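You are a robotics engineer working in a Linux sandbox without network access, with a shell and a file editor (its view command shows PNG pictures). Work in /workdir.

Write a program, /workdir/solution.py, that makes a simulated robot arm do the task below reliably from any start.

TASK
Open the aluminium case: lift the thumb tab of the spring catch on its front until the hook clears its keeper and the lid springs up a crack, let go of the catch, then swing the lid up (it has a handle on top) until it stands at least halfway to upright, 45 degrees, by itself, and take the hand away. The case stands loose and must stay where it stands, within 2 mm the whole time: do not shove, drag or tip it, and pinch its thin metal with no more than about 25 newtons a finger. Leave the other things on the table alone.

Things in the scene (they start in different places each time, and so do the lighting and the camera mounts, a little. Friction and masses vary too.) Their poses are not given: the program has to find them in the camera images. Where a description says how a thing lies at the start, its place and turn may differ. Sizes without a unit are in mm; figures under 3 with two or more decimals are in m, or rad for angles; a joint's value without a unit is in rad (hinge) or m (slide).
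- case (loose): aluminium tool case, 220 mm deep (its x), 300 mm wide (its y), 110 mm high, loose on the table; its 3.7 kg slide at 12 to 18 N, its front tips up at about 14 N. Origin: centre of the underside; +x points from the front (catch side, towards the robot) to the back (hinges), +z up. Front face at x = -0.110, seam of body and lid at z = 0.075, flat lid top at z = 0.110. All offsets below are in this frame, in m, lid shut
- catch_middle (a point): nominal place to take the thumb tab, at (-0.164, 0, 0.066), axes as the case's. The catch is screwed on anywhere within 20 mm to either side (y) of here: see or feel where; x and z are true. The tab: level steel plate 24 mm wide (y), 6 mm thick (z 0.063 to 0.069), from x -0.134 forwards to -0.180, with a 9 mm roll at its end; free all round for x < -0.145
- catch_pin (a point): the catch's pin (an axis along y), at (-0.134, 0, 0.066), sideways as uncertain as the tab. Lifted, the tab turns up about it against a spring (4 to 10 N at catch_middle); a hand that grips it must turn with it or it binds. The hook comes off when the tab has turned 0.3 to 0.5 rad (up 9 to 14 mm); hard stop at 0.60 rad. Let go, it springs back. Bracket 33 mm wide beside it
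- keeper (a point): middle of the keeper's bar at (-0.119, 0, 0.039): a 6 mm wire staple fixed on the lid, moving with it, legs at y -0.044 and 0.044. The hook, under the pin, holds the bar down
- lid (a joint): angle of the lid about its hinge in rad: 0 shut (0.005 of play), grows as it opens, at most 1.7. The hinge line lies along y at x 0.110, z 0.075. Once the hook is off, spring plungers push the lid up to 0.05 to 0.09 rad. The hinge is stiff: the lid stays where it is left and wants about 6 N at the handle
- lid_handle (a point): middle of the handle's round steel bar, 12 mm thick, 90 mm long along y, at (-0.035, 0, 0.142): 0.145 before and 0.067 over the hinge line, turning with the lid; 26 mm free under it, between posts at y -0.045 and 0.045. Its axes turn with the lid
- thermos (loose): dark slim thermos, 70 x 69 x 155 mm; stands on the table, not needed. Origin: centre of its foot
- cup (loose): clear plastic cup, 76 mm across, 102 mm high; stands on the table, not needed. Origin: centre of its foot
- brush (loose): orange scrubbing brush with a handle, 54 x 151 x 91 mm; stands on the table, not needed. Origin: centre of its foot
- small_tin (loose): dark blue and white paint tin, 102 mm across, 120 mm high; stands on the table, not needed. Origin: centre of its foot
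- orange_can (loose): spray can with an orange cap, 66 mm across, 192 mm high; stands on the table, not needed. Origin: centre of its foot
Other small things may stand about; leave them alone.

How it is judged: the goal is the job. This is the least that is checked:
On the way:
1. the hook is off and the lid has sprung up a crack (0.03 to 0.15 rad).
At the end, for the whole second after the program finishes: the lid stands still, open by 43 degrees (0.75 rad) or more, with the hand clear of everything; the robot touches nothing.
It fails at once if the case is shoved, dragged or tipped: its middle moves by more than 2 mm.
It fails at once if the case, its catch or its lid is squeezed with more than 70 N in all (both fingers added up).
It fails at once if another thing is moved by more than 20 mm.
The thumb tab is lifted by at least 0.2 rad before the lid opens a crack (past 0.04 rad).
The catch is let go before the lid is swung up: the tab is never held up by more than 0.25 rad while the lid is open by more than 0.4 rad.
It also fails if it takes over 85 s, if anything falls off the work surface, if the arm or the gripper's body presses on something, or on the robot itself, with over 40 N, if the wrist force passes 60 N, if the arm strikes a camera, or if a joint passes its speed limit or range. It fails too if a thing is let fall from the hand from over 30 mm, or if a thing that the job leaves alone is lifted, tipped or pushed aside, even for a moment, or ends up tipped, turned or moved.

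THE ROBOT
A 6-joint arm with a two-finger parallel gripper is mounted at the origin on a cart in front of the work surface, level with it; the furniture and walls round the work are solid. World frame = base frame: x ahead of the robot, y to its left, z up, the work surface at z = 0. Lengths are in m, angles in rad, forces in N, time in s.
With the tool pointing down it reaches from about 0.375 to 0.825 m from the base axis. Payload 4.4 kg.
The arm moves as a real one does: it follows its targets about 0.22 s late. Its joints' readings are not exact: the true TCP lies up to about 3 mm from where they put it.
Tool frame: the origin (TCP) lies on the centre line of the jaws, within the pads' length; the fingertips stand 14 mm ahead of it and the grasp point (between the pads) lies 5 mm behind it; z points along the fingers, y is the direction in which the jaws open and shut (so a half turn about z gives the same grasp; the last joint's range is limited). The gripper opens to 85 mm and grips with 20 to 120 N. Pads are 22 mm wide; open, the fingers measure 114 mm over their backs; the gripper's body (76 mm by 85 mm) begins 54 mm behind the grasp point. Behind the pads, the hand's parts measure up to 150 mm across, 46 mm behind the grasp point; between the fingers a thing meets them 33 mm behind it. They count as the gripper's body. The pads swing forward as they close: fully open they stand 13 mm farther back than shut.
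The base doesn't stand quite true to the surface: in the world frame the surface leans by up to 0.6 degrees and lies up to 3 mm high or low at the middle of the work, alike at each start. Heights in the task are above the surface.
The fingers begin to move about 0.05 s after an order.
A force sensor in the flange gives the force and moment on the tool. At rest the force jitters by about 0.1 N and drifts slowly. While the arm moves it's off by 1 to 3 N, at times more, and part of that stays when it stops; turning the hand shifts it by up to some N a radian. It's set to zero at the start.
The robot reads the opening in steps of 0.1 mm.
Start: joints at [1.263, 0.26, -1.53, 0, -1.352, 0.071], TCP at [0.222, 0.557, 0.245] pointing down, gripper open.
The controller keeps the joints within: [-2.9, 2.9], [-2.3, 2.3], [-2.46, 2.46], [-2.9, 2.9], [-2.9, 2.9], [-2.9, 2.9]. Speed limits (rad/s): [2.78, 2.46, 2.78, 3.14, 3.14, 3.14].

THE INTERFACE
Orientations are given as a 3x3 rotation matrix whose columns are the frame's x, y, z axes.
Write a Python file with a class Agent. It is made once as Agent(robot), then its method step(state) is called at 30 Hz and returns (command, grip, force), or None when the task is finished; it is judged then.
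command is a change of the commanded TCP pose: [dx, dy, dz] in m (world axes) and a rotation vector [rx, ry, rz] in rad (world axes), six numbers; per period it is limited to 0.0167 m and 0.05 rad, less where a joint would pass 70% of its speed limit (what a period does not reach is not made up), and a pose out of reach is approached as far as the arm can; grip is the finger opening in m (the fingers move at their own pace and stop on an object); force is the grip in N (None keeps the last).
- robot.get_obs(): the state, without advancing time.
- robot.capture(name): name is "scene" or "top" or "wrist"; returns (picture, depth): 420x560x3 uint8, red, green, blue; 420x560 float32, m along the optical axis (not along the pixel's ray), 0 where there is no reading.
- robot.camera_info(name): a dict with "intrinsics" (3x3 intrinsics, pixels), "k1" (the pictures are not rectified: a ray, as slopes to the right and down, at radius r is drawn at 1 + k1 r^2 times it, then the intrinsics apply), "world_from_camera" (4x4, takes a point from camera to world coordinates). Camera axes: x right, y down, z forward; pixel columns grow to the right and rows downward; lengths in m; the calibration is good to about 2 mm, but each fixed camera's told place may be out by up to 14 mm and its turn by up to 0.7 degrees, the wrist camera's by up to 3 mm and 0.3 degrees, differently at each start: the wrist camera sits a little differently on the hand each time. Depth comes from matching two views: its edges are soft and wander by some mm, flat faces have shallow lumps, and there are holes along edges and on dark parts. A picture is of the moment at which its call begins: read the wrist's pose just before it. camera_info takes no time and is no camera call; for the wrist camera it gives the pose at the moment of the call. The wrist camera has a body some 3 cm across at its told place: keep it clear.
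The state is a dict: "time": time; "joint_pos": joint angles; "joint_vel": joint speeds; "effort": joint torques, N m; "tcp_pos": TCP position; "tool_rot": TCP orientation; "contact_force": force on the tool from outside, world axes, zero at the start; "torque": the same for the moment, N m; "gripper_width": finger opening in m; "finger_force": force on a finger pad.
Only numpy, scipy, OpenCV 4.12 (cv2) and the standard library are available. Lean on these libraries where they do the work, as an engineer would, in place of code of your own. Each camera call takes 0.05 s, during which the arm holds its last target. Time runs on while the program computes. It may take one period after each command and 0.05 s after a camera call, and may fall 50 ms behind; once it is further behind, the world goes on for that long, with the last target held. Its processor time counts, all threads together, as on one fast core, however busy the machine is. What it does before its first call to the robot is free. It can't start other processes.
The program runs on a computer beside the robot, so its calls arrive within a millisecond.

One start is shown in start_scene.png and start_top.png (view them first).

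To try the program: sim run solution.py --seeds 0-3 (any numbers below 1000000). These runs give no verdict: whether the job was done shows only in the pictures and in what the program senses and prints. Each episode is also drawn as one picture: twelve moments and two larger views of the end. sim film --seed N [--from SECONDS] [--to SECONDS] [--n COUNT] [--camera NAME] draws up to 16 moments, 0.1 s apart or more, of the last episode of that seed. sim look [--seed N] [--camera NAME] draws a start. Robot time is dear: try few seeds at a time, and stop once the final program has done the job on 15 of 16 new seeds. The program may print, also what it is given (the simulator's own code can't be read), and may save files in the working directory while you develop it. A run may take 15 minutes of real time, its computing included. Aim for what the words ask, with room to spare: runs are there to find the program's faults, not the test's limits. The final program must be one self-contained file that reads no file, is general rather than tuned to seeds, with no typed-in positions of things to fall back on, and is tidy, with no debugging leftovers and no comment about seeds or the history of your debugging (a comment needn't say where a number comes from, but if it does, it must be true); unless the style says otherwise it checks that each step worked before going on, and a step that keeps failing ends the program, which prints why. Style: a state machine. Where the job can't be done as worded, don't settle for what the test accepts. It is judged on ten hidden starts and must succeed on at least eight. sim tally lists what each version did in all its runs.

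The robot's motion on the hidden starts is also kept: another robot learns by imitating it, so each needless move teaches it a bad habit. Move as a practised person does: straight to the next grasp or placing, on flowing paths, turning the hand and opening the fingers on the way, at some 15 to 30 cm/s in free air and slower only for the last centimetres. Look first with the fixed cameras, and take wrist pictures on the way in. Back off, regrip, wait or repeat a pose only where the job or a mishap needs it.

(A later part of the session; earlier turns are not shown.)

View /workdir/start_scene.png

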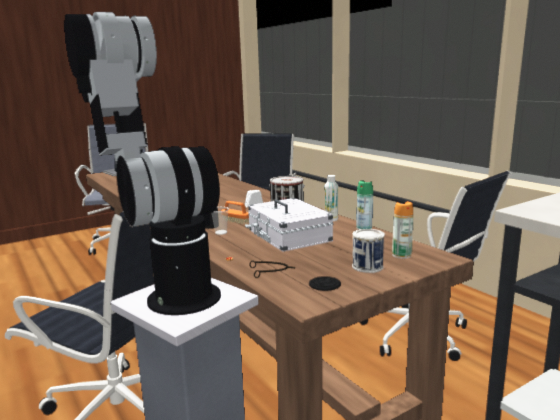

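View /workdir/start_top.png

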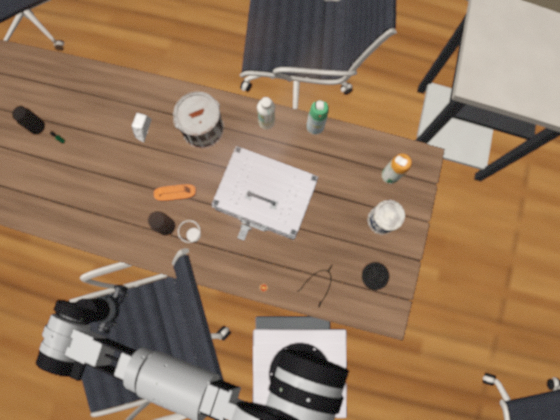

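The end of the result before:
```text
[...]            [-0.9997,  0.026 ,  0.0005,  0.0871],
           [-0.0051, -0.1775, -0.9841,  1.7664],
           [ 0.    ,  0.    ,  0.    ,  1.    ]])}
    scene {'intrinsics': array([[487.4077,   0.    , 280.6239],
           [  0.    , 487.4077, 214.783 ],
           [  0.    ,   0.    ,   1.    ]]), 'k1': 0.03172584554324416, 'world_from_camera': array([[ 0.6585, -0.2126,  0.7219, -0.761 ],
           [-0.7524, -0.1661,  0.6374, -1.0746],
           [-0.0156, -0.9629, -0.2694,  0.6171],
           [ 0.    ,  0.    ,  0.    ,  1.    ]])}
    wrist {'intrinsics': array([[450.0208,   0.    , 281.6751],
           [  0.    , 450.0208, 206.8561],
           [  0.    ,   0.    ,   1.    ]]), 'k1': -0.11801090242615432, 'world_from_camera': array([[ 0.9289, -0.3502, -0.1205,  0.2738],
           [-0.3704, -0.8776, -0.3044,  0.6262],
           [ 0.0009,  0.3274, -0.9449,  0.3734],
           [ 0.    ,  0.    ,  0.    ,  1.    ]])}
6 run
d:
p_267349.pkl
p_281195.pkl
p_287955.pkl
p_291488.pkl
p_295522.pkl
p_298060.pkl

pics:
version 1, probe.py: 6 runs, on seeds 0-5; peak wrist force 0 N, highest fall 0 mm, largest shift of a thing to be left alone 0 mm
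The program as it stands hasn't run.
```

```bash
cd /workdir; cat > v.py <<'E'
import numpy as np, pickle, glob, cv2
def cloud(info,d):
    K=info['intrinsics'];v,u=np.mgrid[:420,:560]
    x=(u-K[0,2])/K[0,0];y=(v-K[1,2])/K[1,1];a,b=x.copy(),y.copy()
    for _ in range(8):
        s=1+info['k1']*(a*a+b*b);a,b=x/s,y/s
    T=info['world_from_camera']
    return np.stack([a*d,b*d,d],-1)@T[:3,:3].T+T[:3,3]
if __name__=='__main__':
  rows=[]
  for f in ['298060','287955','281195','295522','291488','267349']:
    o=pickle.load(open('d/p_%s.pkl'%f,'rb'));i,im,d=o['top'];P=cloud(i,d)
    h=cv2.applyColorMap(np.clip((P[...,2]+.02)/.22*255,0,255).astype('u1'),cv2.COLORMAP_TURBO);h[d==0]=0
    rows.append(cv2.resize(np.hstack([im[60:330,120:440,::-1],h[60:330,120:440]]),None,fx=1.5,fy=1.5))
  cv2.imwrite('a.png',np.hstack([np.vstack(rows[:3]),np.vstack(rows[3:])]))
  cv2.imwrite('b.png',o['wrist'][1][...,::-1])
E
python3 v.py
```

View /workdir/a.png

View /workdir/b.png

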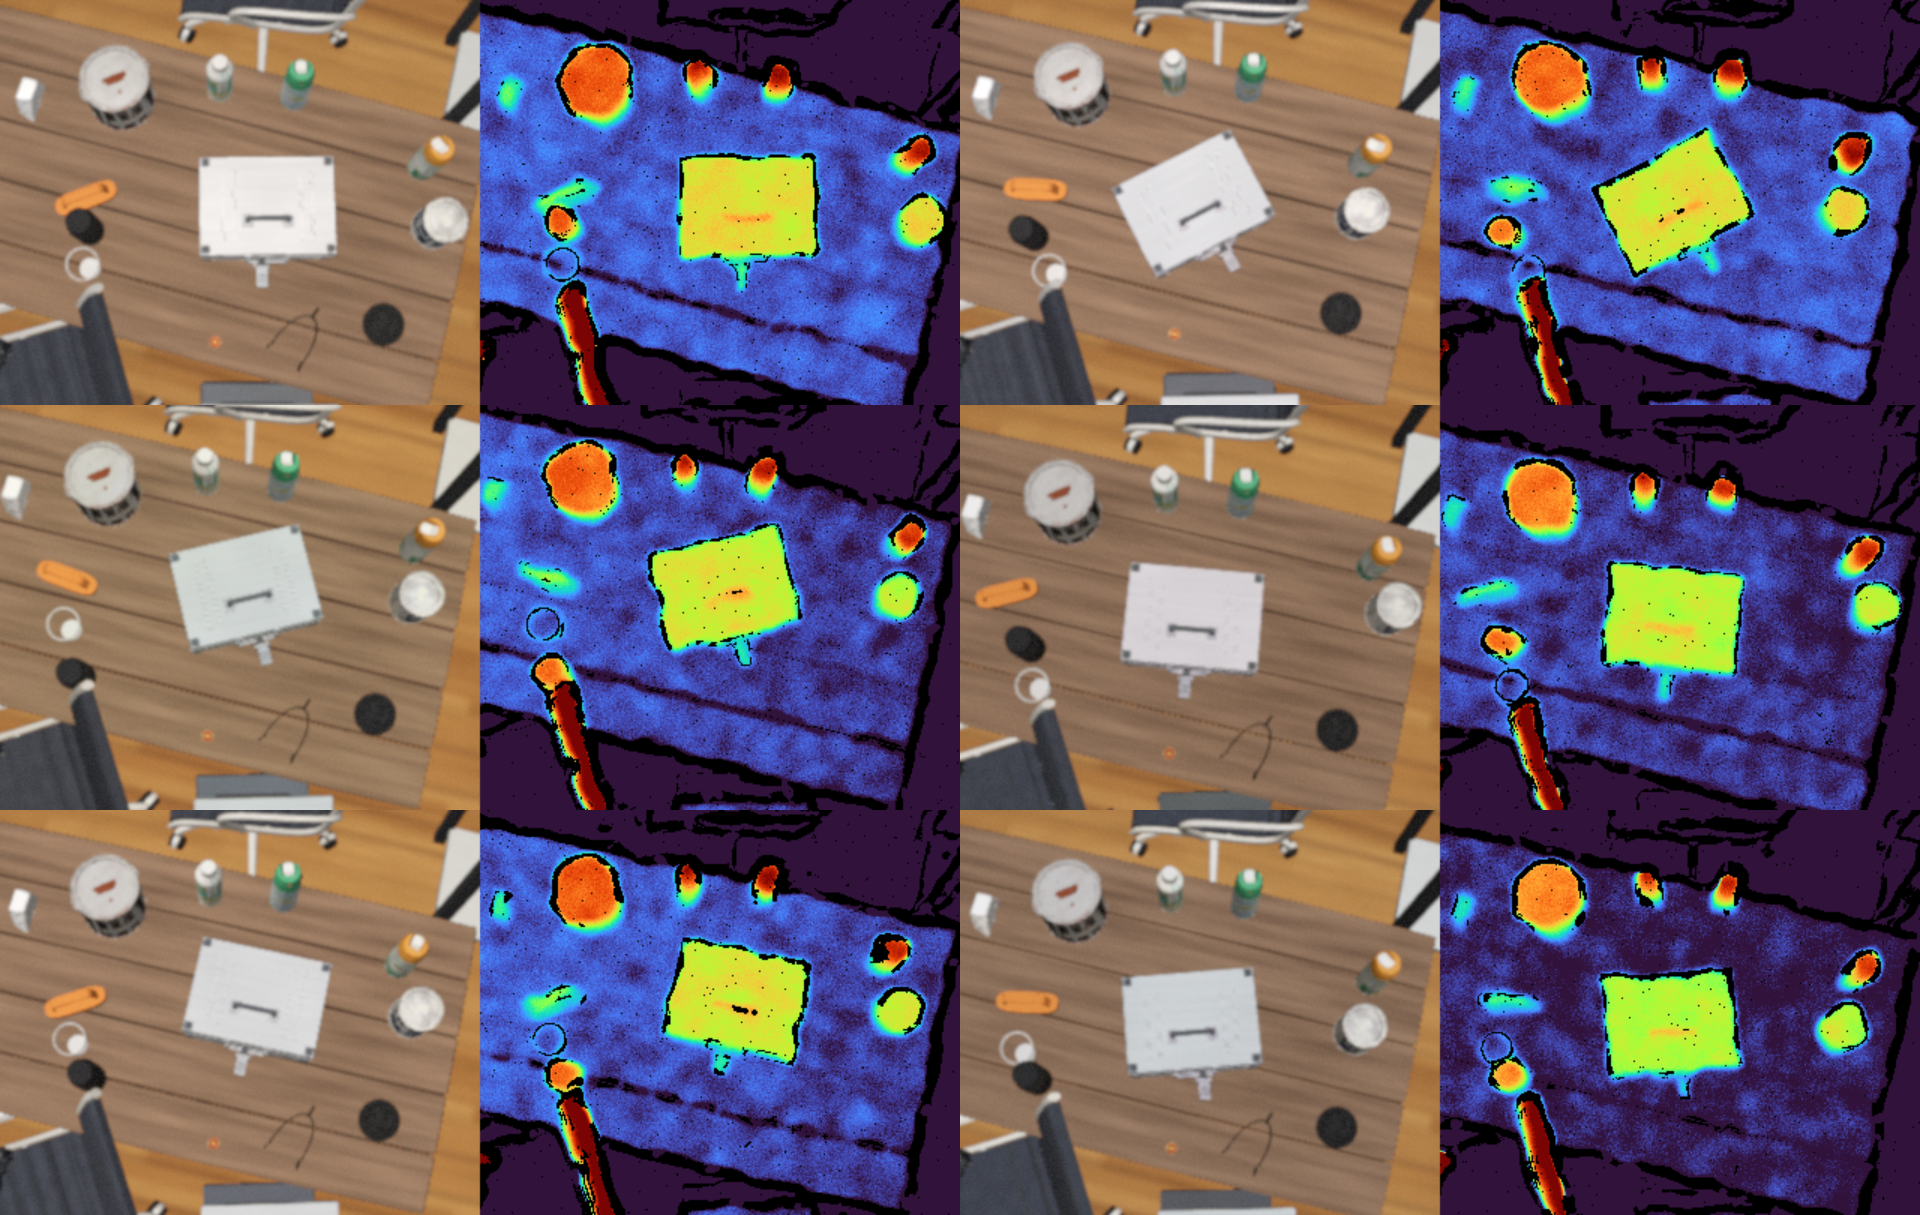

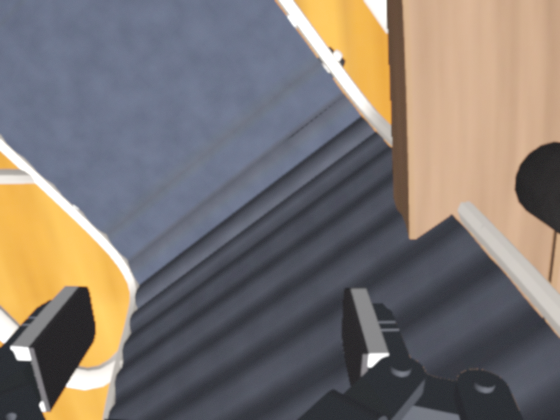

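```bash
cd /workdir; cat > v2.py <<'E'
from v import *
def find(P,d):
    m=((abs(P[...,2]-.11)<.03)&(d>0)).astype('u1')
    m=cv2.morphologyEx(m,cv2.MORPH_CLOSE,np.ones((3,3)));m=cv2.morphologyEx(m,cv2.MORPH_OPEN,np.ones((5,5)))
    n,l,s,_=cv2.connectedComponentsWithStats(m);best=None
    for k in range(1,n):
        if s[k,4]<1500: continue
        p=P[(l==k)&(d>0)];c,(w,h),a=cv2.minAreaRect(p[:,:2].astype('f4'));a=np.radians(a)
        if w>h:w,h,a=h,w,a+np.pi/2
        a=(a+np.pi/2)%np.pi-np.pi/2
        e=abs(w-.22)+abs(h-.3)
        if best is None or e<best[0]:best=(e,np.array(c),a,w,h,np.median(p[:,2]))
    return best
if __name__=='__main__':
  np.set_printoptions(precision=3,suppress=True)
  for f in sorted(glob.glob('d/p_*')):
    o=pickle.load(open(f,'rb'));i,im,d=o['top'];P=cloud(i,d);print(find(P,d))
    p=P[(d>0)&(P[...,0]>.2)&(P[...,0]<.45)&(P[...,1]>.1)&(P[...,1]<.45)&(P[...,2]>.17)&(P[...,2]<.4)]
    print('  chair',np.percentile(p,[1,50,95,99],axis=0).tolist())
E
python3 v2.py; sim look --seed 1 --camera scene
```

```text
(0.00835976183414458, array([0.58 , 0.077]), np.float64(0.00846931623904812), 0.22253261506557465, 0.29417285323143005, np.float64(0.09495479456072697))
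  chair [[0.20096189327714056, 0.3163840798993932, 0.17103804900212516], [0.29381311890790174, 0.35229426845428746, 0.2024491450149184], [0.3819664154493471, 0.3819145225797403, 0.21362495717962807], [0.39317254199617346, 0.3887831806778856, 0.21677337544430353]]
(0.013322617411613474, array([0.635, 0.02 ]), np.float64(-0.24373276928016097), 0.22935958206653595, 0.3039630353450775, np.float64(0.1069338960520122))
  chair [[0.20303236875428274, 0.31452186106555774, 0.17245304804862407], [0.317633580603076, 0.3517893465605572, 0.21333671331408532], [0.391556398771824, 0.3884491018469947, 0.22617414019077797], [0.4031234152433855, 0.4012107349780195, 0.22970644521669345]]
(0.009777571558952342, array([0.612, 0.057]), np.float64(0.21307627308966137), 0.22953377664089203, 0.3002437949180603, np.float64(0.10555224869410584))
  chair [[0.20273815056422503, 0.33787454751003915, 0.1715507393422906], [0.30368738549149144, 0.3758194803124262, 0.2123169990421684], [0.3778412354844243, 0.40812781832395106, 0.22676321022065954], [0.3890169673192077, 0.41774090643853123, 0.23126084966707686]]
(0.011338429450988757, array([0.586, 0.073]), np.float64(-0.13146228667985405), 0.22266560792922974, 0.29132717847824097, np.float64(0.09987295186201839))
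  chair [[0.20175138285717223, 0.3223905982783262, 0.17133513745145132], [0.29554222339780695, 0.36396116085175506, 0.20415098304049972], [0.3816285440987916, 0.39333911194613713, 0.21802475248190137], [0.3917112404286767, 0.40158451303548803, 0.22229711593074553]]
(0.00757909893989564, array([0.59 , 0.065]), np.float64(0.48916679915417793), 0.2248188555240631, 0.3027602434158325, np.float64(0.10836683631263755))
  chair [[0.2017441246852098, 0.30588063134347615, 0.1721757403907208], [0.30204432130711445, 0.33735522712761584, 0.21197880311522033], [0.38734532376109054, 0.36881592102783867, 0.22550864981942018], [0.40303286639592745, 0.376813289881861, 0.22920713372190632]]
(0.010954837799072276, array([0.604, 0.008]), np.float64(0.008361953396415212), 0.22967475652694702, 0.30128008127212524, np.float64(0.1115235924720046))
  chair [[0.20262632493215385, 0.3187523951380952, 0.17140814147839645], [0.319536734631025, 0.3555782249071804, 0.21684267383122147], [0.39602072246765, 0.39220105174966674, 0.23147515496679172], [0.4056624985444394, 0.40203277781828717, 0.23470051742879414]]
picture: /workdir/pics/look_1.png
```

```bash
cd /workdir; cat > probe2.py <<'E'
import numpy as np, pickle, cv2
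from scipy.spatial.transform import Rotation as Ro
E
sed -n '/^def cloud/,/return np.stack/p' v.py >> probe2.py; sed -n '/^def find/,/return best/p' v2.py >> probe2.py
cat >> probe2.py <<'E'
class Agent:
    def __init__(s, r): s.r=r; s.g=s.run(); s.log=[]; s.pics=[]; s.w=.085
    def step(s, st):
        s.st=st
        c=next(s.g,None)
        s.log.append((st,s.p.copy(),s.R.copy()))
        return c
    def go(s,p,R,T):
        n=int(T*30);dp=p-s.p;dr=Ro.from_matrix(R@s.R.T).as_rotvec()
        u=np.linspace(0,1,n+1);u=u*u*(3-2*u)
        for k in np.diff(u):
            s.p=s.p+dp*k;s.R=Ro.from_rotvec(dr*k).as_matrix()@s.R
            yield np.r_[dp*k,dr*k],s.w,20
    def snap(s):
        s.pics.append((s.r.get_obs(),s.r.camera_info('wrist'))+tuple(s.r.capture('wrist')))
    def run(s):
        s.p=s.st['tcp_pos'];s.R=s.st['tool_rot']
        i=s.r.camera_info('top');im,d=s.r.capture('top');_,c,a,*_=find(cloud(i,d),d)
        C=Ro.from_euler('z',a).as_matrix();o=np.r_[c,0];D=np.diag([1,-1,-1.])
        T=lambda t,y=0:C@Ro.from_euler('y',t).as_matrix()@Ro.from_euler('z',y).as_matrix()@D
        yield from s.go(s.p+[0,0,.08],s.R,.6)
        for p,R,t,w in [([-.12,0,.32],T(-.2),2.6,.085),([-.17,0,.22],T(-.3),1,.05),([-.19,0,.16],T(-.3),1,.05),([-.185,0,.115],T(-.3),1,.04),([-.185,0,.115],T(-.55),1,.024),([-.16,0,.2],T(0),1,0),([-.035,0,.21],T(0,np.pi/2),1.8,.04),([.09,0,.24],T(.5,np.pi/2),1.5,.012),([.09,0,.24],T(.9,np.pi/2),1.5,.012)]:
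            s.w=w
            yield from s.go(o+C@p,R,t)
            yield from s.go(s.p,s.R,.7)
            s.snap(); print(np.round(s.st['joint_pos'],2),np.round(s.st['tcp_pos']-s.p,4),np.round(Ro.from_matrix(s.st['tool_rot']@s.R.T).as_rotvec(),3),np.round(s.st['contact_force'],1))
        pickle.dump((s.log,s.pics,o,a),open('d/q_%d.pkl'%(int(abs(i['world_from_camera'][0,3])*1e6)),'wb'))
E
sim run probe2.py --seeds 4
```

```text
seed 4: ran (21.1 s)
  peaks (forces smoothed over 0.04 s; joint_speed as a share of its limit): {'wrist_N': 1.14, 'joint_speed': 0.69}
  printed:
    [ 0.35 -0.28 -1.95 -0.1  -1.3   0.49] [-0.0003  0.0004 -0.0005] [-0.001  0.001  0.001] [ 0.4  4.7 -0.5]
    [ 0.46 -0.47 -2.31 -0.19 -1.06  0.66] [0.0004 0.0002 0.0009] [ 0.    -0.002 -0.   ] [ 0.7  4.  -0.6]
    [ 0.49 -0.46 -2.43 -0.22 -0.94  0.73] [0.0001 0.0002 0.0005] [-0.    -0.001 -0.   ] [ 0.9  4.  -0.6]
    [ 0.48 -0.36 -2.46 -0.24 -0.81  0.76] [0.0018 0.0008 0.0012] [-0.     0.001 -0.   ] [ 0.4  3.2 -0.1]
    [ 0.56 -0.32 -2.46 -0.51 -0.69  1.05] [0.0586 0.0222 0.0244] [-0.009  0.067 -0.011] [-0.1  4.4 -1.3]
    [ 0.31  0.07 -1.78  0.01 -1.35  0.44] [0.0584 0.0224 0.0242] [-0.013  0.067  0.001] [0.5 4.  0.9]
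    [ 0.27  0.31 -1.5  -0.07 -1.34 -1.15] [0.0579 0.0224 0.024 ] [-0.068 -0.011 -0.   ] [ 1.2 -0.4 -0.3]
    [ 0.15  1.3   0.01  0.07 -2.27 -1.27] [0.0344 0.0219 0.0229] [-0.063 -0.07   0.029] [2.6 0.3 0.6]
    [ 0.12  1.41  0.03  0.22 -2.52 -1.22] [-0.0441  0.0156  0.0008] [-0.045 -0.117  0.039] [3.1 0.4 1.1]
seed 4 drawn, picture: /workdir/pics/film_7_4.png
1 run
```

View /workdir/pics/film_7_4.png

```bash
cd /workdir; cat > v3.py <<'E'
from v import *
log,pics,o,a=pickle.load(open(glob.glob('d/q_*')[0],'rb'))
r=[]
for st,i,im,d in pics[:7]:
    P=cloud(i,d);h=cv2.applyColorMap(np.clip((P[...,2]+.02)/.2*255,0,255).astype('u1'),cv2.COLORMAP_TURBO);h[d==0]=0
    r.append(np.hstack([im[...,::-1],h]))
cv2.imwrite('a.png',np.hstack([np.vstack(r[:3]),np.vstack([r[3],r[5],r[6]])]))
from scipy.spatial.transform import Rotation as Ro
from scipy.optimize import least_squares
import itertools
Q=np.array([l[0]['joint_pos'] for l in log]);X=np.array([l[0]['tcp_pos'] for l in log]);R=np.array([l[0]['tool_rot'] for l in log])
res=[]
for sg in itertools.product([1,-1],repeat=6):
    M=[np.tile(np.eye(3),(len(Q),1,1))]
    for k,ax in enumerate('zyyzyz'): M.append(M[-1]@Ro.from_euler(ax,sg[k]*Q[:,k:k+1]).as_matrix())
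    E=M[-1].transpose(0,2,1)@R
    res.append((E.std(0).max(),sg,E.mean(0),M))
e,sg,E,M=min(res,key=lambda r:r[0]);print(e,sg,E.round(3))
cols=[(0,2),(1,0),(1,1),(2,0),(2,2),(3,0),(3,2),(4,1),(5,2)]
A=np.stack([M[i][:,:,j].ravel() for i,j in cols],1);x=np.linalg.lstsq(A,X.ravel(),rcond=None)[0];print(dict(zip(cols,x.round(4))),abs(A@x-X.ravel()).max())
st,i=pics[0][:2];T=i['world_from_camera'];print(st['tool_rot'].T@T[:3,:3],st['tool_rot'].T@(T[:3,3]-st['tcp_pos']))
np.set_printoptions(precision=3,suppress=True,linewidth=200)
for l in log[:260:4]:print(round(l[0]['time'],2),l[0]['tcp_pos'],l[1],l[0]['contact_force'].round(1),l[0]['torque'].round(2),round(l[0]['gripper_width'],4))
E
python3 v3.py
```

View /workdir/a.png

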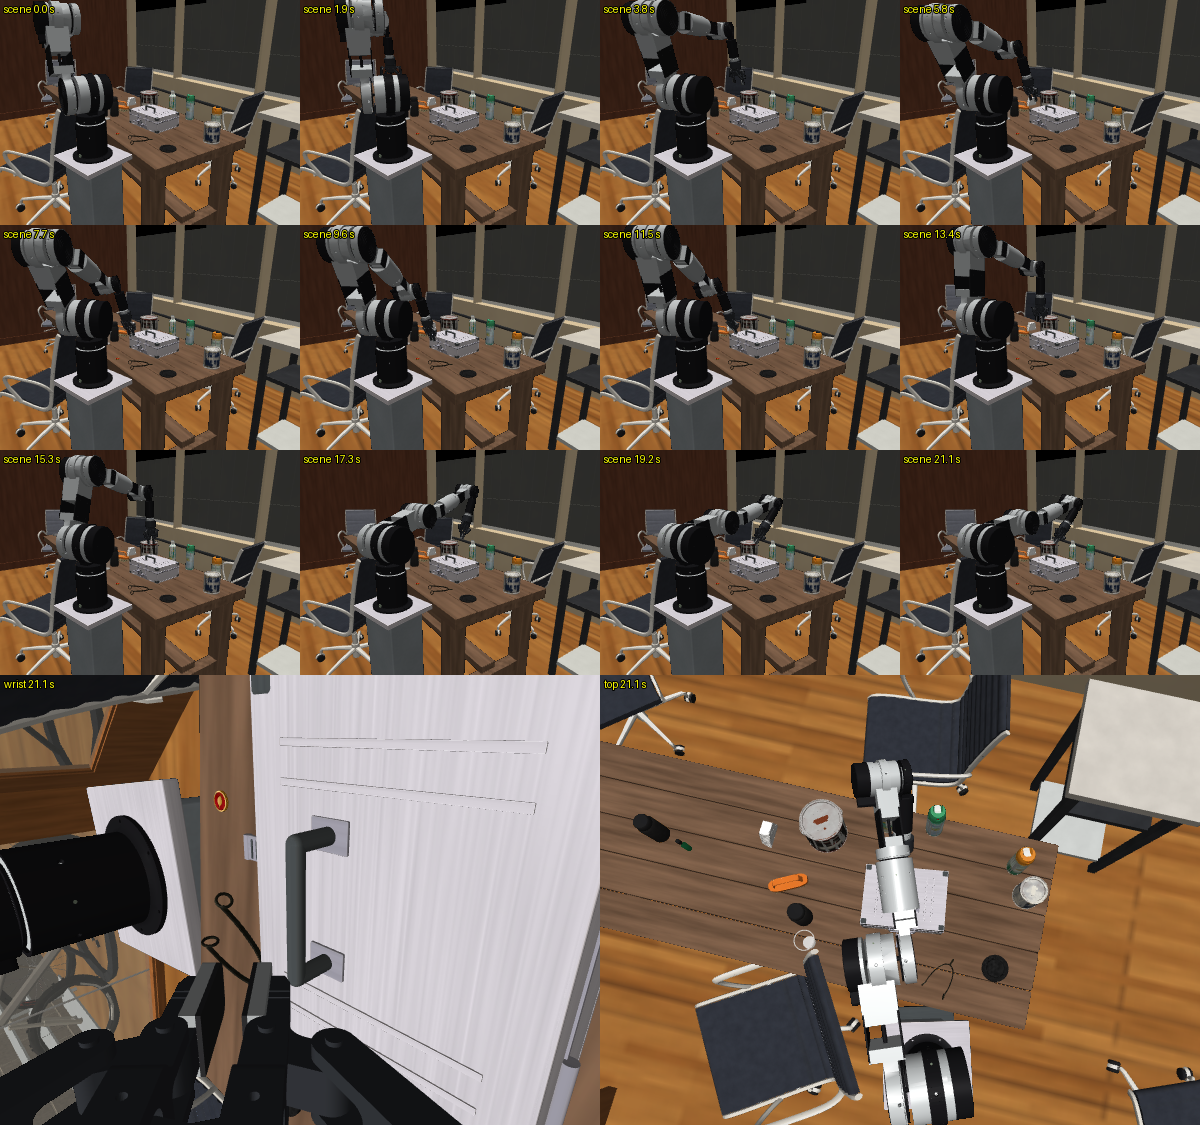

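```text
8.436933005300684e-16 (1, 1, -1, 1, -1, 1) [[-1. -0.  0.]
 [ 0. -1.  0.]
 [-0.  0.  1.]]
{(0, 2): np.float64(0.3451), (1, 0): np.float64(-0.0), (1, 1): np.float64(0.0211), (2, 0): np.float64(0.0), (2, 2): np.float64(0.3758), (3, 0): np.float64(0.0), (3, 2): np.float64(0.5142), (4, 1): np.float64(-0.0638), (5, 2): np.float64(0.3512)} 1.2212453270876722e-15
[[-6.00594616e-04 -9.45247768e-01 -3.26353025e-01]
 [ 9.99999419e-01 -8.59762486e-04  6.49892255e-04]
 [-8.94895291e-04 -3.26352445e-01  9.45247735e-01]] [ 0.08324064  0.02280197 -0.12873825]
0.0 [0.222 0.557 0.245] [0.222 0.557 0.245] [0. 0. 0.] [ 0.   -0.    0.01] 0.0854
0.18 [0.222 0.557 0.245] [0.222 0.557 0.26 ] [0.3 0.1 0.1] [ 0.   -0.01  0.  ] 0.0851
0.32 [0.221 0.556 0.247] [0.222 0.557 0.285] [ 0.6  0.2 -0.6] [ 0.   -0.02  0.01] 0.0851
0.45 [0.221 0.556 0.263] [0.222 0.557 0.31 ] [ 0.3  1.6 -0.7] [ 0.03 -0.02  0.01] 0.0851
0.58 [0.222 0.558 0.29 ] [0.222 0.557 0.324] [ 0.7  0.6 -0.3] [ 0.03 -0.02  0.01] 0.0851
0.72 [0.222 0.559 0.313] [0.223 0.555 0.325] [-0.1  0.5  0.2] [ 0.   -0.01  0.  ] 0.0851
0.85 [0.222 0.559 0.324] [0.227 0.547 0.325] [0.7 1.3 0.3] [ 0.03 -0.02  0.01] 0.0851
0.98 [0.223 0.557 0.326] [0.235 0.532 0.324] [0.8 1.5 0.2] [ 0.07 -0.01  0.02] 0.0851
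1.12 [0.228 0.545 0.326] [0.245 0.512 0.324] [ 0.5  1.  -0. ] [ 0.04 -0.    0.  ] 0.0851
1.25 [0.236 0.527 0.324] [0.258 0.487 0.324] [0.6 1.2 0.3] [ 0.03 -0.01  0.01] 0.0851
1.38 [0.247 0.506 0.326] [0.273 0.459 0.324] [ 1.1  1.7 -1.5] [ 0.04 -0.    0.01] 0.0851
1.52 [0.26  0.481 0.326] [0.29  0.428 0.323] [-0.3  0.9 -1.1] [0.04 0.03 0.  ] 0.0851
1.65 [0.275 0.453 0.326] [0.307 0.394 0.323] [-0.4 -0.  -0.1] [0.02 0.02 0.02] 0.0851
1.78 [0.292 0.421 0.326] [0.325 0.359 0.323] [ 1.   1.8 -0.6] [0.07 0.02 0.01] 0.0851
1.92 [0.309 0.388 0.326] [0.344 0.323 0.322] [ 0.7  2.2 -0.2] [ 0.07  0.07 -0.01] 0.0851
2.05 [0.327 0.353 0.326] [0.363 0.287 0.322] [-0.4  2.7  0.4] [ 0.05  0.07 -0.01] 0.0851
2.18 [0.346 0.317 0.325] [0.381 0.252 0.322] [-0.2  2.7  0.6] [ 0.08  0.08 -0.01] 0.0851
2.32 [0.364 0.282 0.325] [0.399 0.218 0.321] [-1.3  3.8  0.4] [ 0.06  0.1  -0.01] 0.0851
2.45 [0.382 0.247 0.324] [0.415 0.187 0.321] [0.3 2.4 0.7] [ 0.07  0.08 -0.  ] 0.0851
2.58 [0.399 0.214 0.324] [0.43  0.158 0.321] [ 0.1  3.  -0.3] [ 0.1   0.1  -0.01] 0.0851
2.72 [0.415 0.183 0.324] [0.443 0.134 0.32 ] [-0.4  3.7 -0.8] [ 0.11  0.11 -0.02] 0.0851
2.85 [0.43  0.156 0.323] [0.453 0.114 0.32 ] [ 0.3  4.  -0.7] [ 0.11  0.11 -0.01] 0.0851
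2.98 [0.442 0.132 0.323] [0.461 0.099 0.32 ] [-0.   4.1 -0.9] [ 0.1   0.11 -0.02] 0.0851
3.12 [0.451 0.112 0.324] [0.466 0.091 0.32 ] [0.4 4.5 0.4] [ 0.13  0.1  -0.01] 0.0851
3.25 [0.457 0.098 0.322] [0.467 0.089 0.32 ] [ 0.6  4.3 -1. ] [ 0.13  0.11 -0.01] 0.0851
3.38 [0.462 0.091 0.318] [0.467 0.089 0.32 ] [ 1.6  4.4 -0.7] [ 0.13  0.1  -0.01] 0.0851
3.52 [0.465 0.09  0.318] [0.467 0.089 0.32 ] [ 0.7  4.3 -0.5] [ 0.15  0.1  -0.01] 0.0851
3.65 [0.466 0.09  0.319] [0.467 0.089 0.32 ] [ 1.1  4.5 -1. ] [ 0.16  0.09 -0.01] 0.0851
3.78 [0.466 0.089 0.319] [0.467 0.089 0.32 ] [ 0.8  4.6 -0.6] [ 0.17  0.11 -0.01] 0.0851
3.92 [0.466 0.089 0.319] [0.467 0.089 0.32 ] [ 0.5  4.8 -0.5] [ 0.18  0.11 -0.01] 0.0851
4.1 [0.466 0.089 0.319] [0.464 0.089 0.315] [ 0.3  4.5 -0.7] [ 0.16  0.12 -0.02] 0.0795
4.23 [0.468 0.089 0.32 ] [0.458 0.09  0.302] [ 0.9  3.7 -0.8] [ 0.15  0.12 -0.01] 0.061
4.37 [0.468 0.088 0.317] [0.449 0.091 0.285] [ 1.4  4.1 -0.2] [ 0.14  0.07 -0.01] 0.05
4.5 [0.46  0.089 0.301] [0.439 0.092 0.265] [ 1.3  4.2 -0.6] [ 0.16  0.11 -0.01] 0.05
4.63 [0.45  0.09  0.284] [0.43  0.093 0.246] [ 1.9  4.  -0.4] [ 0.15  0.13 -0.  ] 0.05
4.77 [0.441 0.092 0.266] [0.422 0.094 0.23 ] [ 1.   2.6 -0.2] [ 0.13  0.16 -0.  ] 0.05
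4.9 [0.432 0.093 0.248] [0.418 0.095 0.221] [ 1.8  4.2 -1.1] [0.17 0.15 0.01] 0.05
5.03 [0.424 0.094 0.234] [0.417 0.095 0.22 ] [ 0.2  4.4 -0.9] [0.16 0.2  0.  ] 0.05
5.17 [0.419 0.094 0.226] [0.417 0.095 0.22 ] [ 1.1  4.2 -1.5] [0.17 0.19 0.  ] 0.05
5.3 [0.419 0.095 0.223] [0.417 0.095 0.22 ] [ 0.8  3.7 -0. ] [0.14 0.18 0.  ] 0.05
5.43 [0.419 0.095 0.223] [0.417 0.095 0.22 ] [ 0.4  4.8 -0.1] [0.16 0.18 0.01] 0.05
5.57 [0.418 0.095 0.222] [0.417 0.095 0.22 ] [ 0.8  4.3 -0.5] [0.17 0.18 0.  ] 0.05
5.7 [0.418 0.095 0.221] [0.417 0.095 0.22 ] [ 0.7  4.  -0.6] [0.16 0.18 0.  ] 0.05
5.88 [0.417 0.095 0.221] [0.416 0.095 0.216] [ 0.3  4.3 -0.7] [0.16 0.19 0.  ] 0.05
6.02 [0.417 0.096 0.219] [0.413 0.096 0.207] [ 1.2  4.4 -0.4] [0.17 0.16 0.  ] 0.05
6.15 [0.416 0.096 0.214] [0.409 0.096 0.196] [ 1.1  3.6 -1.3] [0.14 0.17 0.  ] 0.05
6.28 [0.412 0.096 0.204] [0.405 0.097 0.184] [-0.6  3.5 -0.4] [0.15 0.19 0.  ] 0.05
6.42 [0.408 0.096 0.193] [0.402 0.097 0.173] [ 1.3  3.5 -0.4] [0.15 0.18 0.01] 0.05
6.55 [0.404 0.097 0.182] [0.399 0.097 0.164] [ 0.9  3.7 -0.3] [0.15 0.19 0.  ] 0.05
6.68 [0.401 0.097 0.173] [0.397 0.098 0.16 ] [ 0.5  3.8 -0.7] [0.15 0.18 0.  ] 0.05
6.82 [0.399 0.098 0.166] [0.397 0.098 0.16 ] [ 0.9  4.6 -1.3] [0.17 0.18 0.01] 0.05
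6.95 [0.398 0.098 0.163] [0.397 0.098 0.16 ] [ 0.9  3.7 -0.3] [0.14 0.19 0.  ] 0.05
7.08 [0.398 0.098 0.163] [0.397 0.098 0.16 ] [ 0.9  3.5 -0.6] [0.13 0.18 0.  ] 0.05
7.22 [0.398 0.098 0.162] [0.397 0.098 0.16 ] [ 1.1  3.5 -0.4] [0.14 0.17 0.01] 0.05
7.35 [0.398 0.098 0.161] [0.397 0.098 0.16 ] [ 1.2  4.2 -0.5] [0.17 0.17 0.01] 0.05
7.53 [0.397 0.098 0.16 ] [0.397 0.098 0.159] [ 0.9  4.2 -0.7] [0.16 0.17 0.01] 0.05
7.67 [0.398 0.098 0.161] [0.398 0.098 0.155] [ 0.9  4.1 -1.2] [ 0.16  0.18 -0.  ] 0.0401
7.8 [0.398 0.099 0.16 ] [0.399 0.098 0.148] [ 1.5  4.3 -1. ] [0.17 0.17 0.01] 0.0399
7.93 [0.399 0.099 0.155] [0.4   0.097 0.14 ] [ 0.4  5.2 -0.1] [0.17 0.18 0.  ] 0.0399
8.07 [0.399 0.099 0.147] [0.401 0.097 0.131] [ 0.6  3.5 -0.9] [0.16 0.18 0.01] 0.0399
8.2 [0.399 0.099 0.138] [0.401 0.097 0.123] [ 1.1  4.2 -0.9] [0.19 0.17 0.  ] 0.0399
8.33 [0.4   0.098 0.129] [0.402 0.097 0.117] [ 0.2  5.2 -0.6] [0.17 0.2  0.  ] 0.0399
8.47 [0.402 0.098 0.123] [0.402 0.097 0.115] [-0.2  4.4 -0.5] [0.15 0.19 0.  ] 0.0399
8.6 [0.403 0.098 0.118] [0.402 0.097 0.115] [ 0.3  3.2 -1.1] [ 0.15  0.19 -0.  ] 0.0399
8.73 [0.403 0.098 0.116] [0.402 0.097 0.115] [ 0.6  3.3 -0.9] [0.14 0.19 0.  ] 0.0399
```

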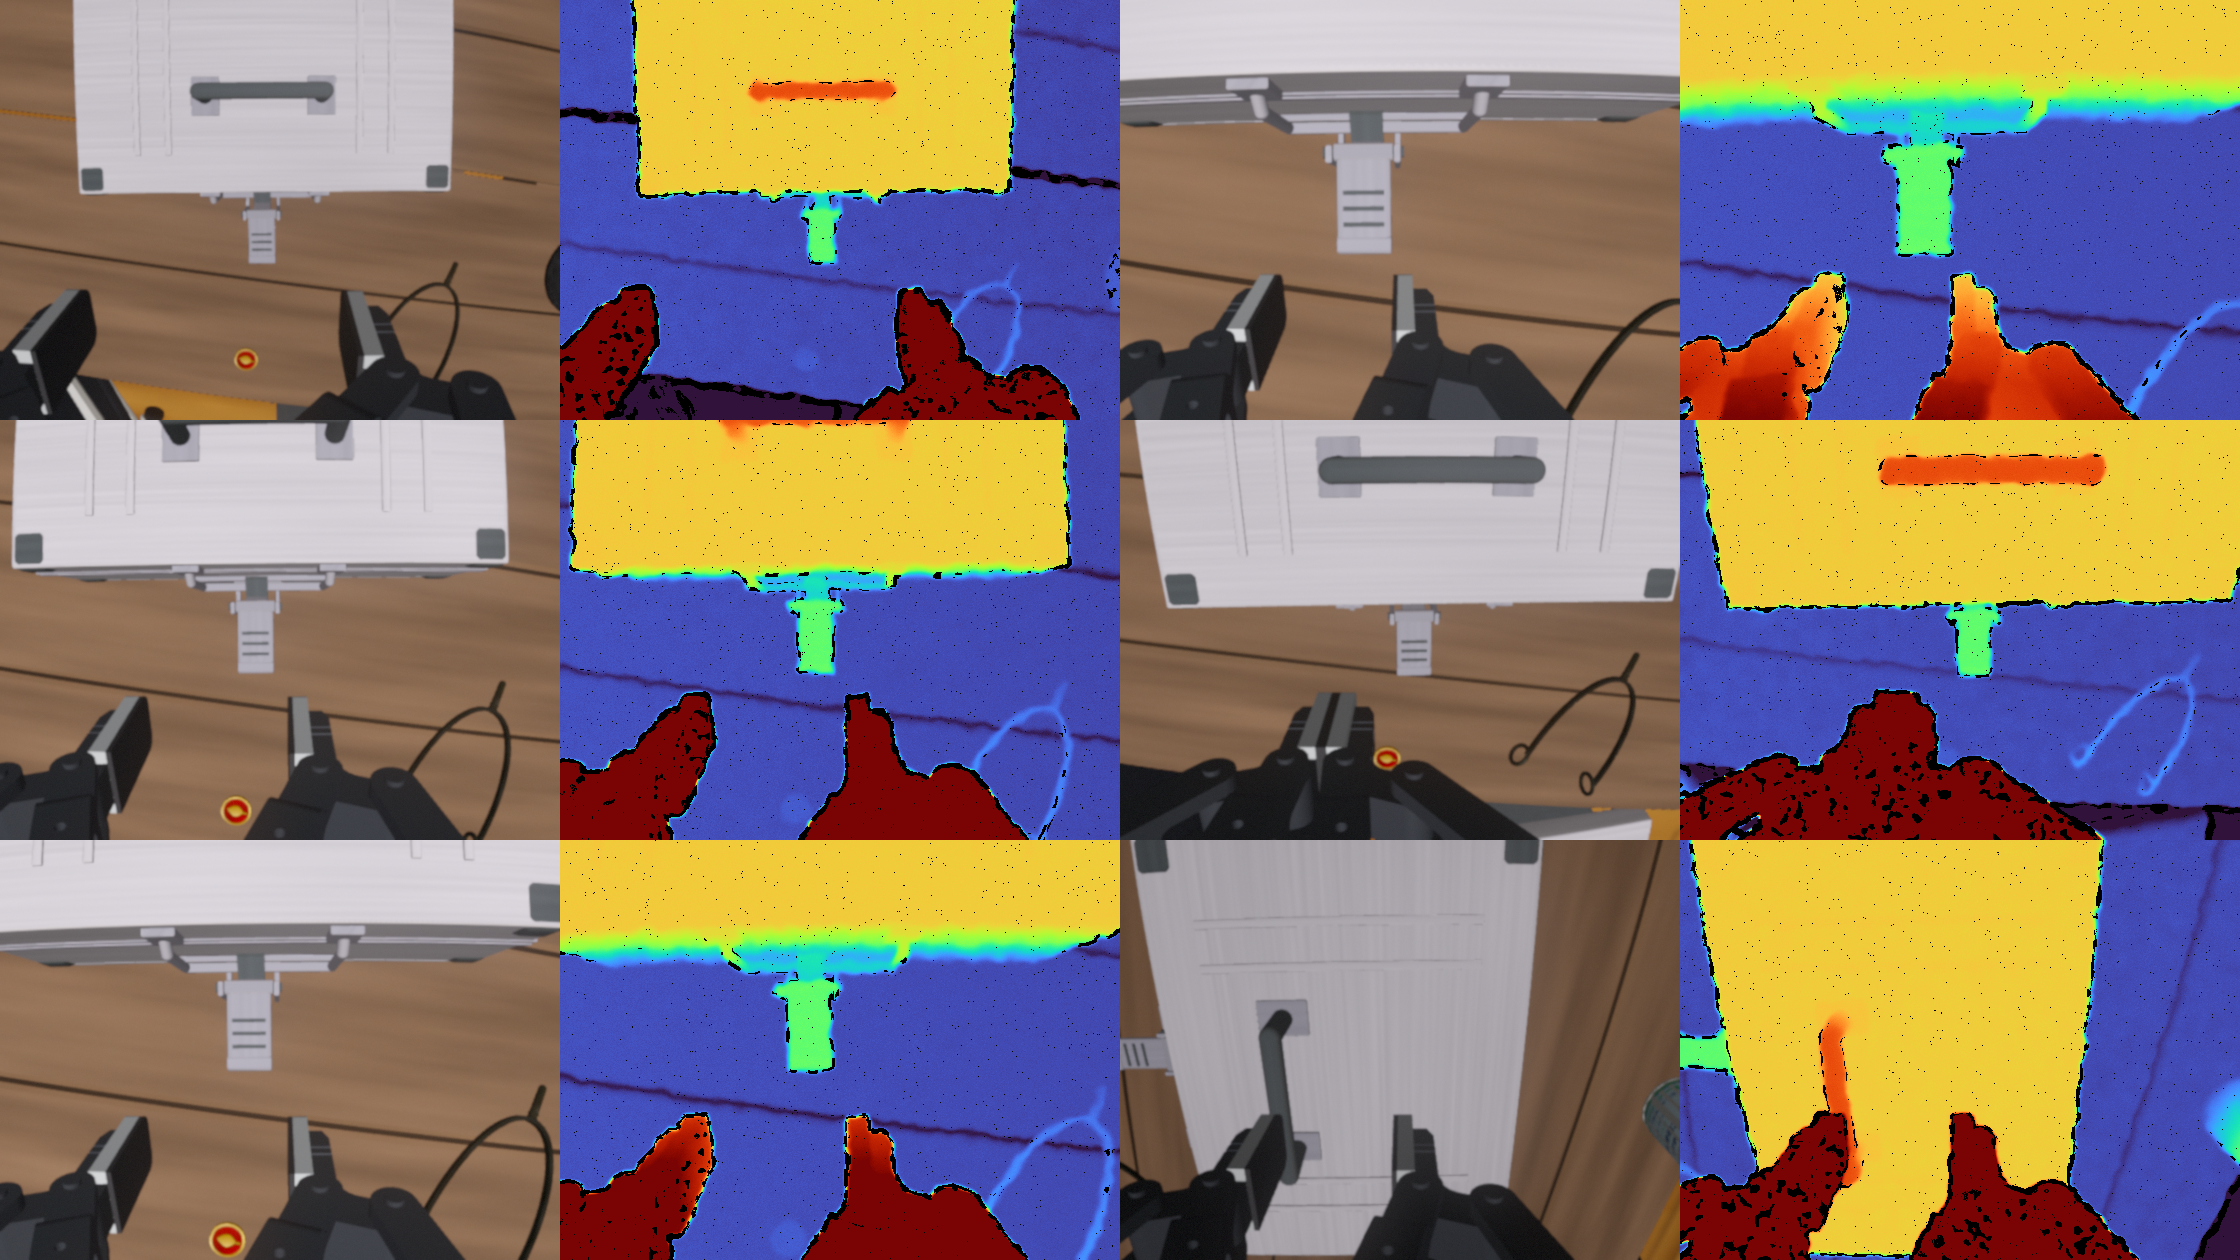

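```bash
cd /workdir; cat > v4.py <<'E'
from v import *
def proj(i,P):
    T=i['world_from_camera'];c=(P-T[:3,3])@T[:3,:3];x=c[...,:2]/c[...,2:];x=x*(1+i['k1']*(x*x).sum(-1,keepdims=True));K=i['intrinsics']
    return (x*K[0,0]+K[:2,2]).astype('f4')
def rect(st,i,im,d):
    z,y=np.meshgrid(np.arange(.025,-.045,-.0002),np.arange(-.065,.065,.0002),indexing='ij')
    P=np.stack([z*0+.011,y,z],-1)@st['tool_rot'].T+st['tcp_pos'];r=cv2.remap(im[...,::-1].copy(),proj(i,P),None,1)
    w=st['gripper_width']/2
    for s in(-1,1): r[::6,int((s*w+.065)/.0002)]=(0,0,255)
    r[int(.011/.0002),::6]=(0,255,0)
    return r
log,pics,o,a=pickle.load(open(glob.glob('d/q_*')[0],'rb'))
r=[rect(*p) for p in pics[:6]]
for f in sorted(glob.glob('d/p_*')):
    o=pickle.load(open(f,'rb'));r.append(rect(o['st'],*o['wrist']))
cv2.imwrite('a.png',np.vstack([np.hstack(r[k:k+3]) for k in (0,3,6,9)]))
E
python3 v4.py
```

View /workdir/a.png

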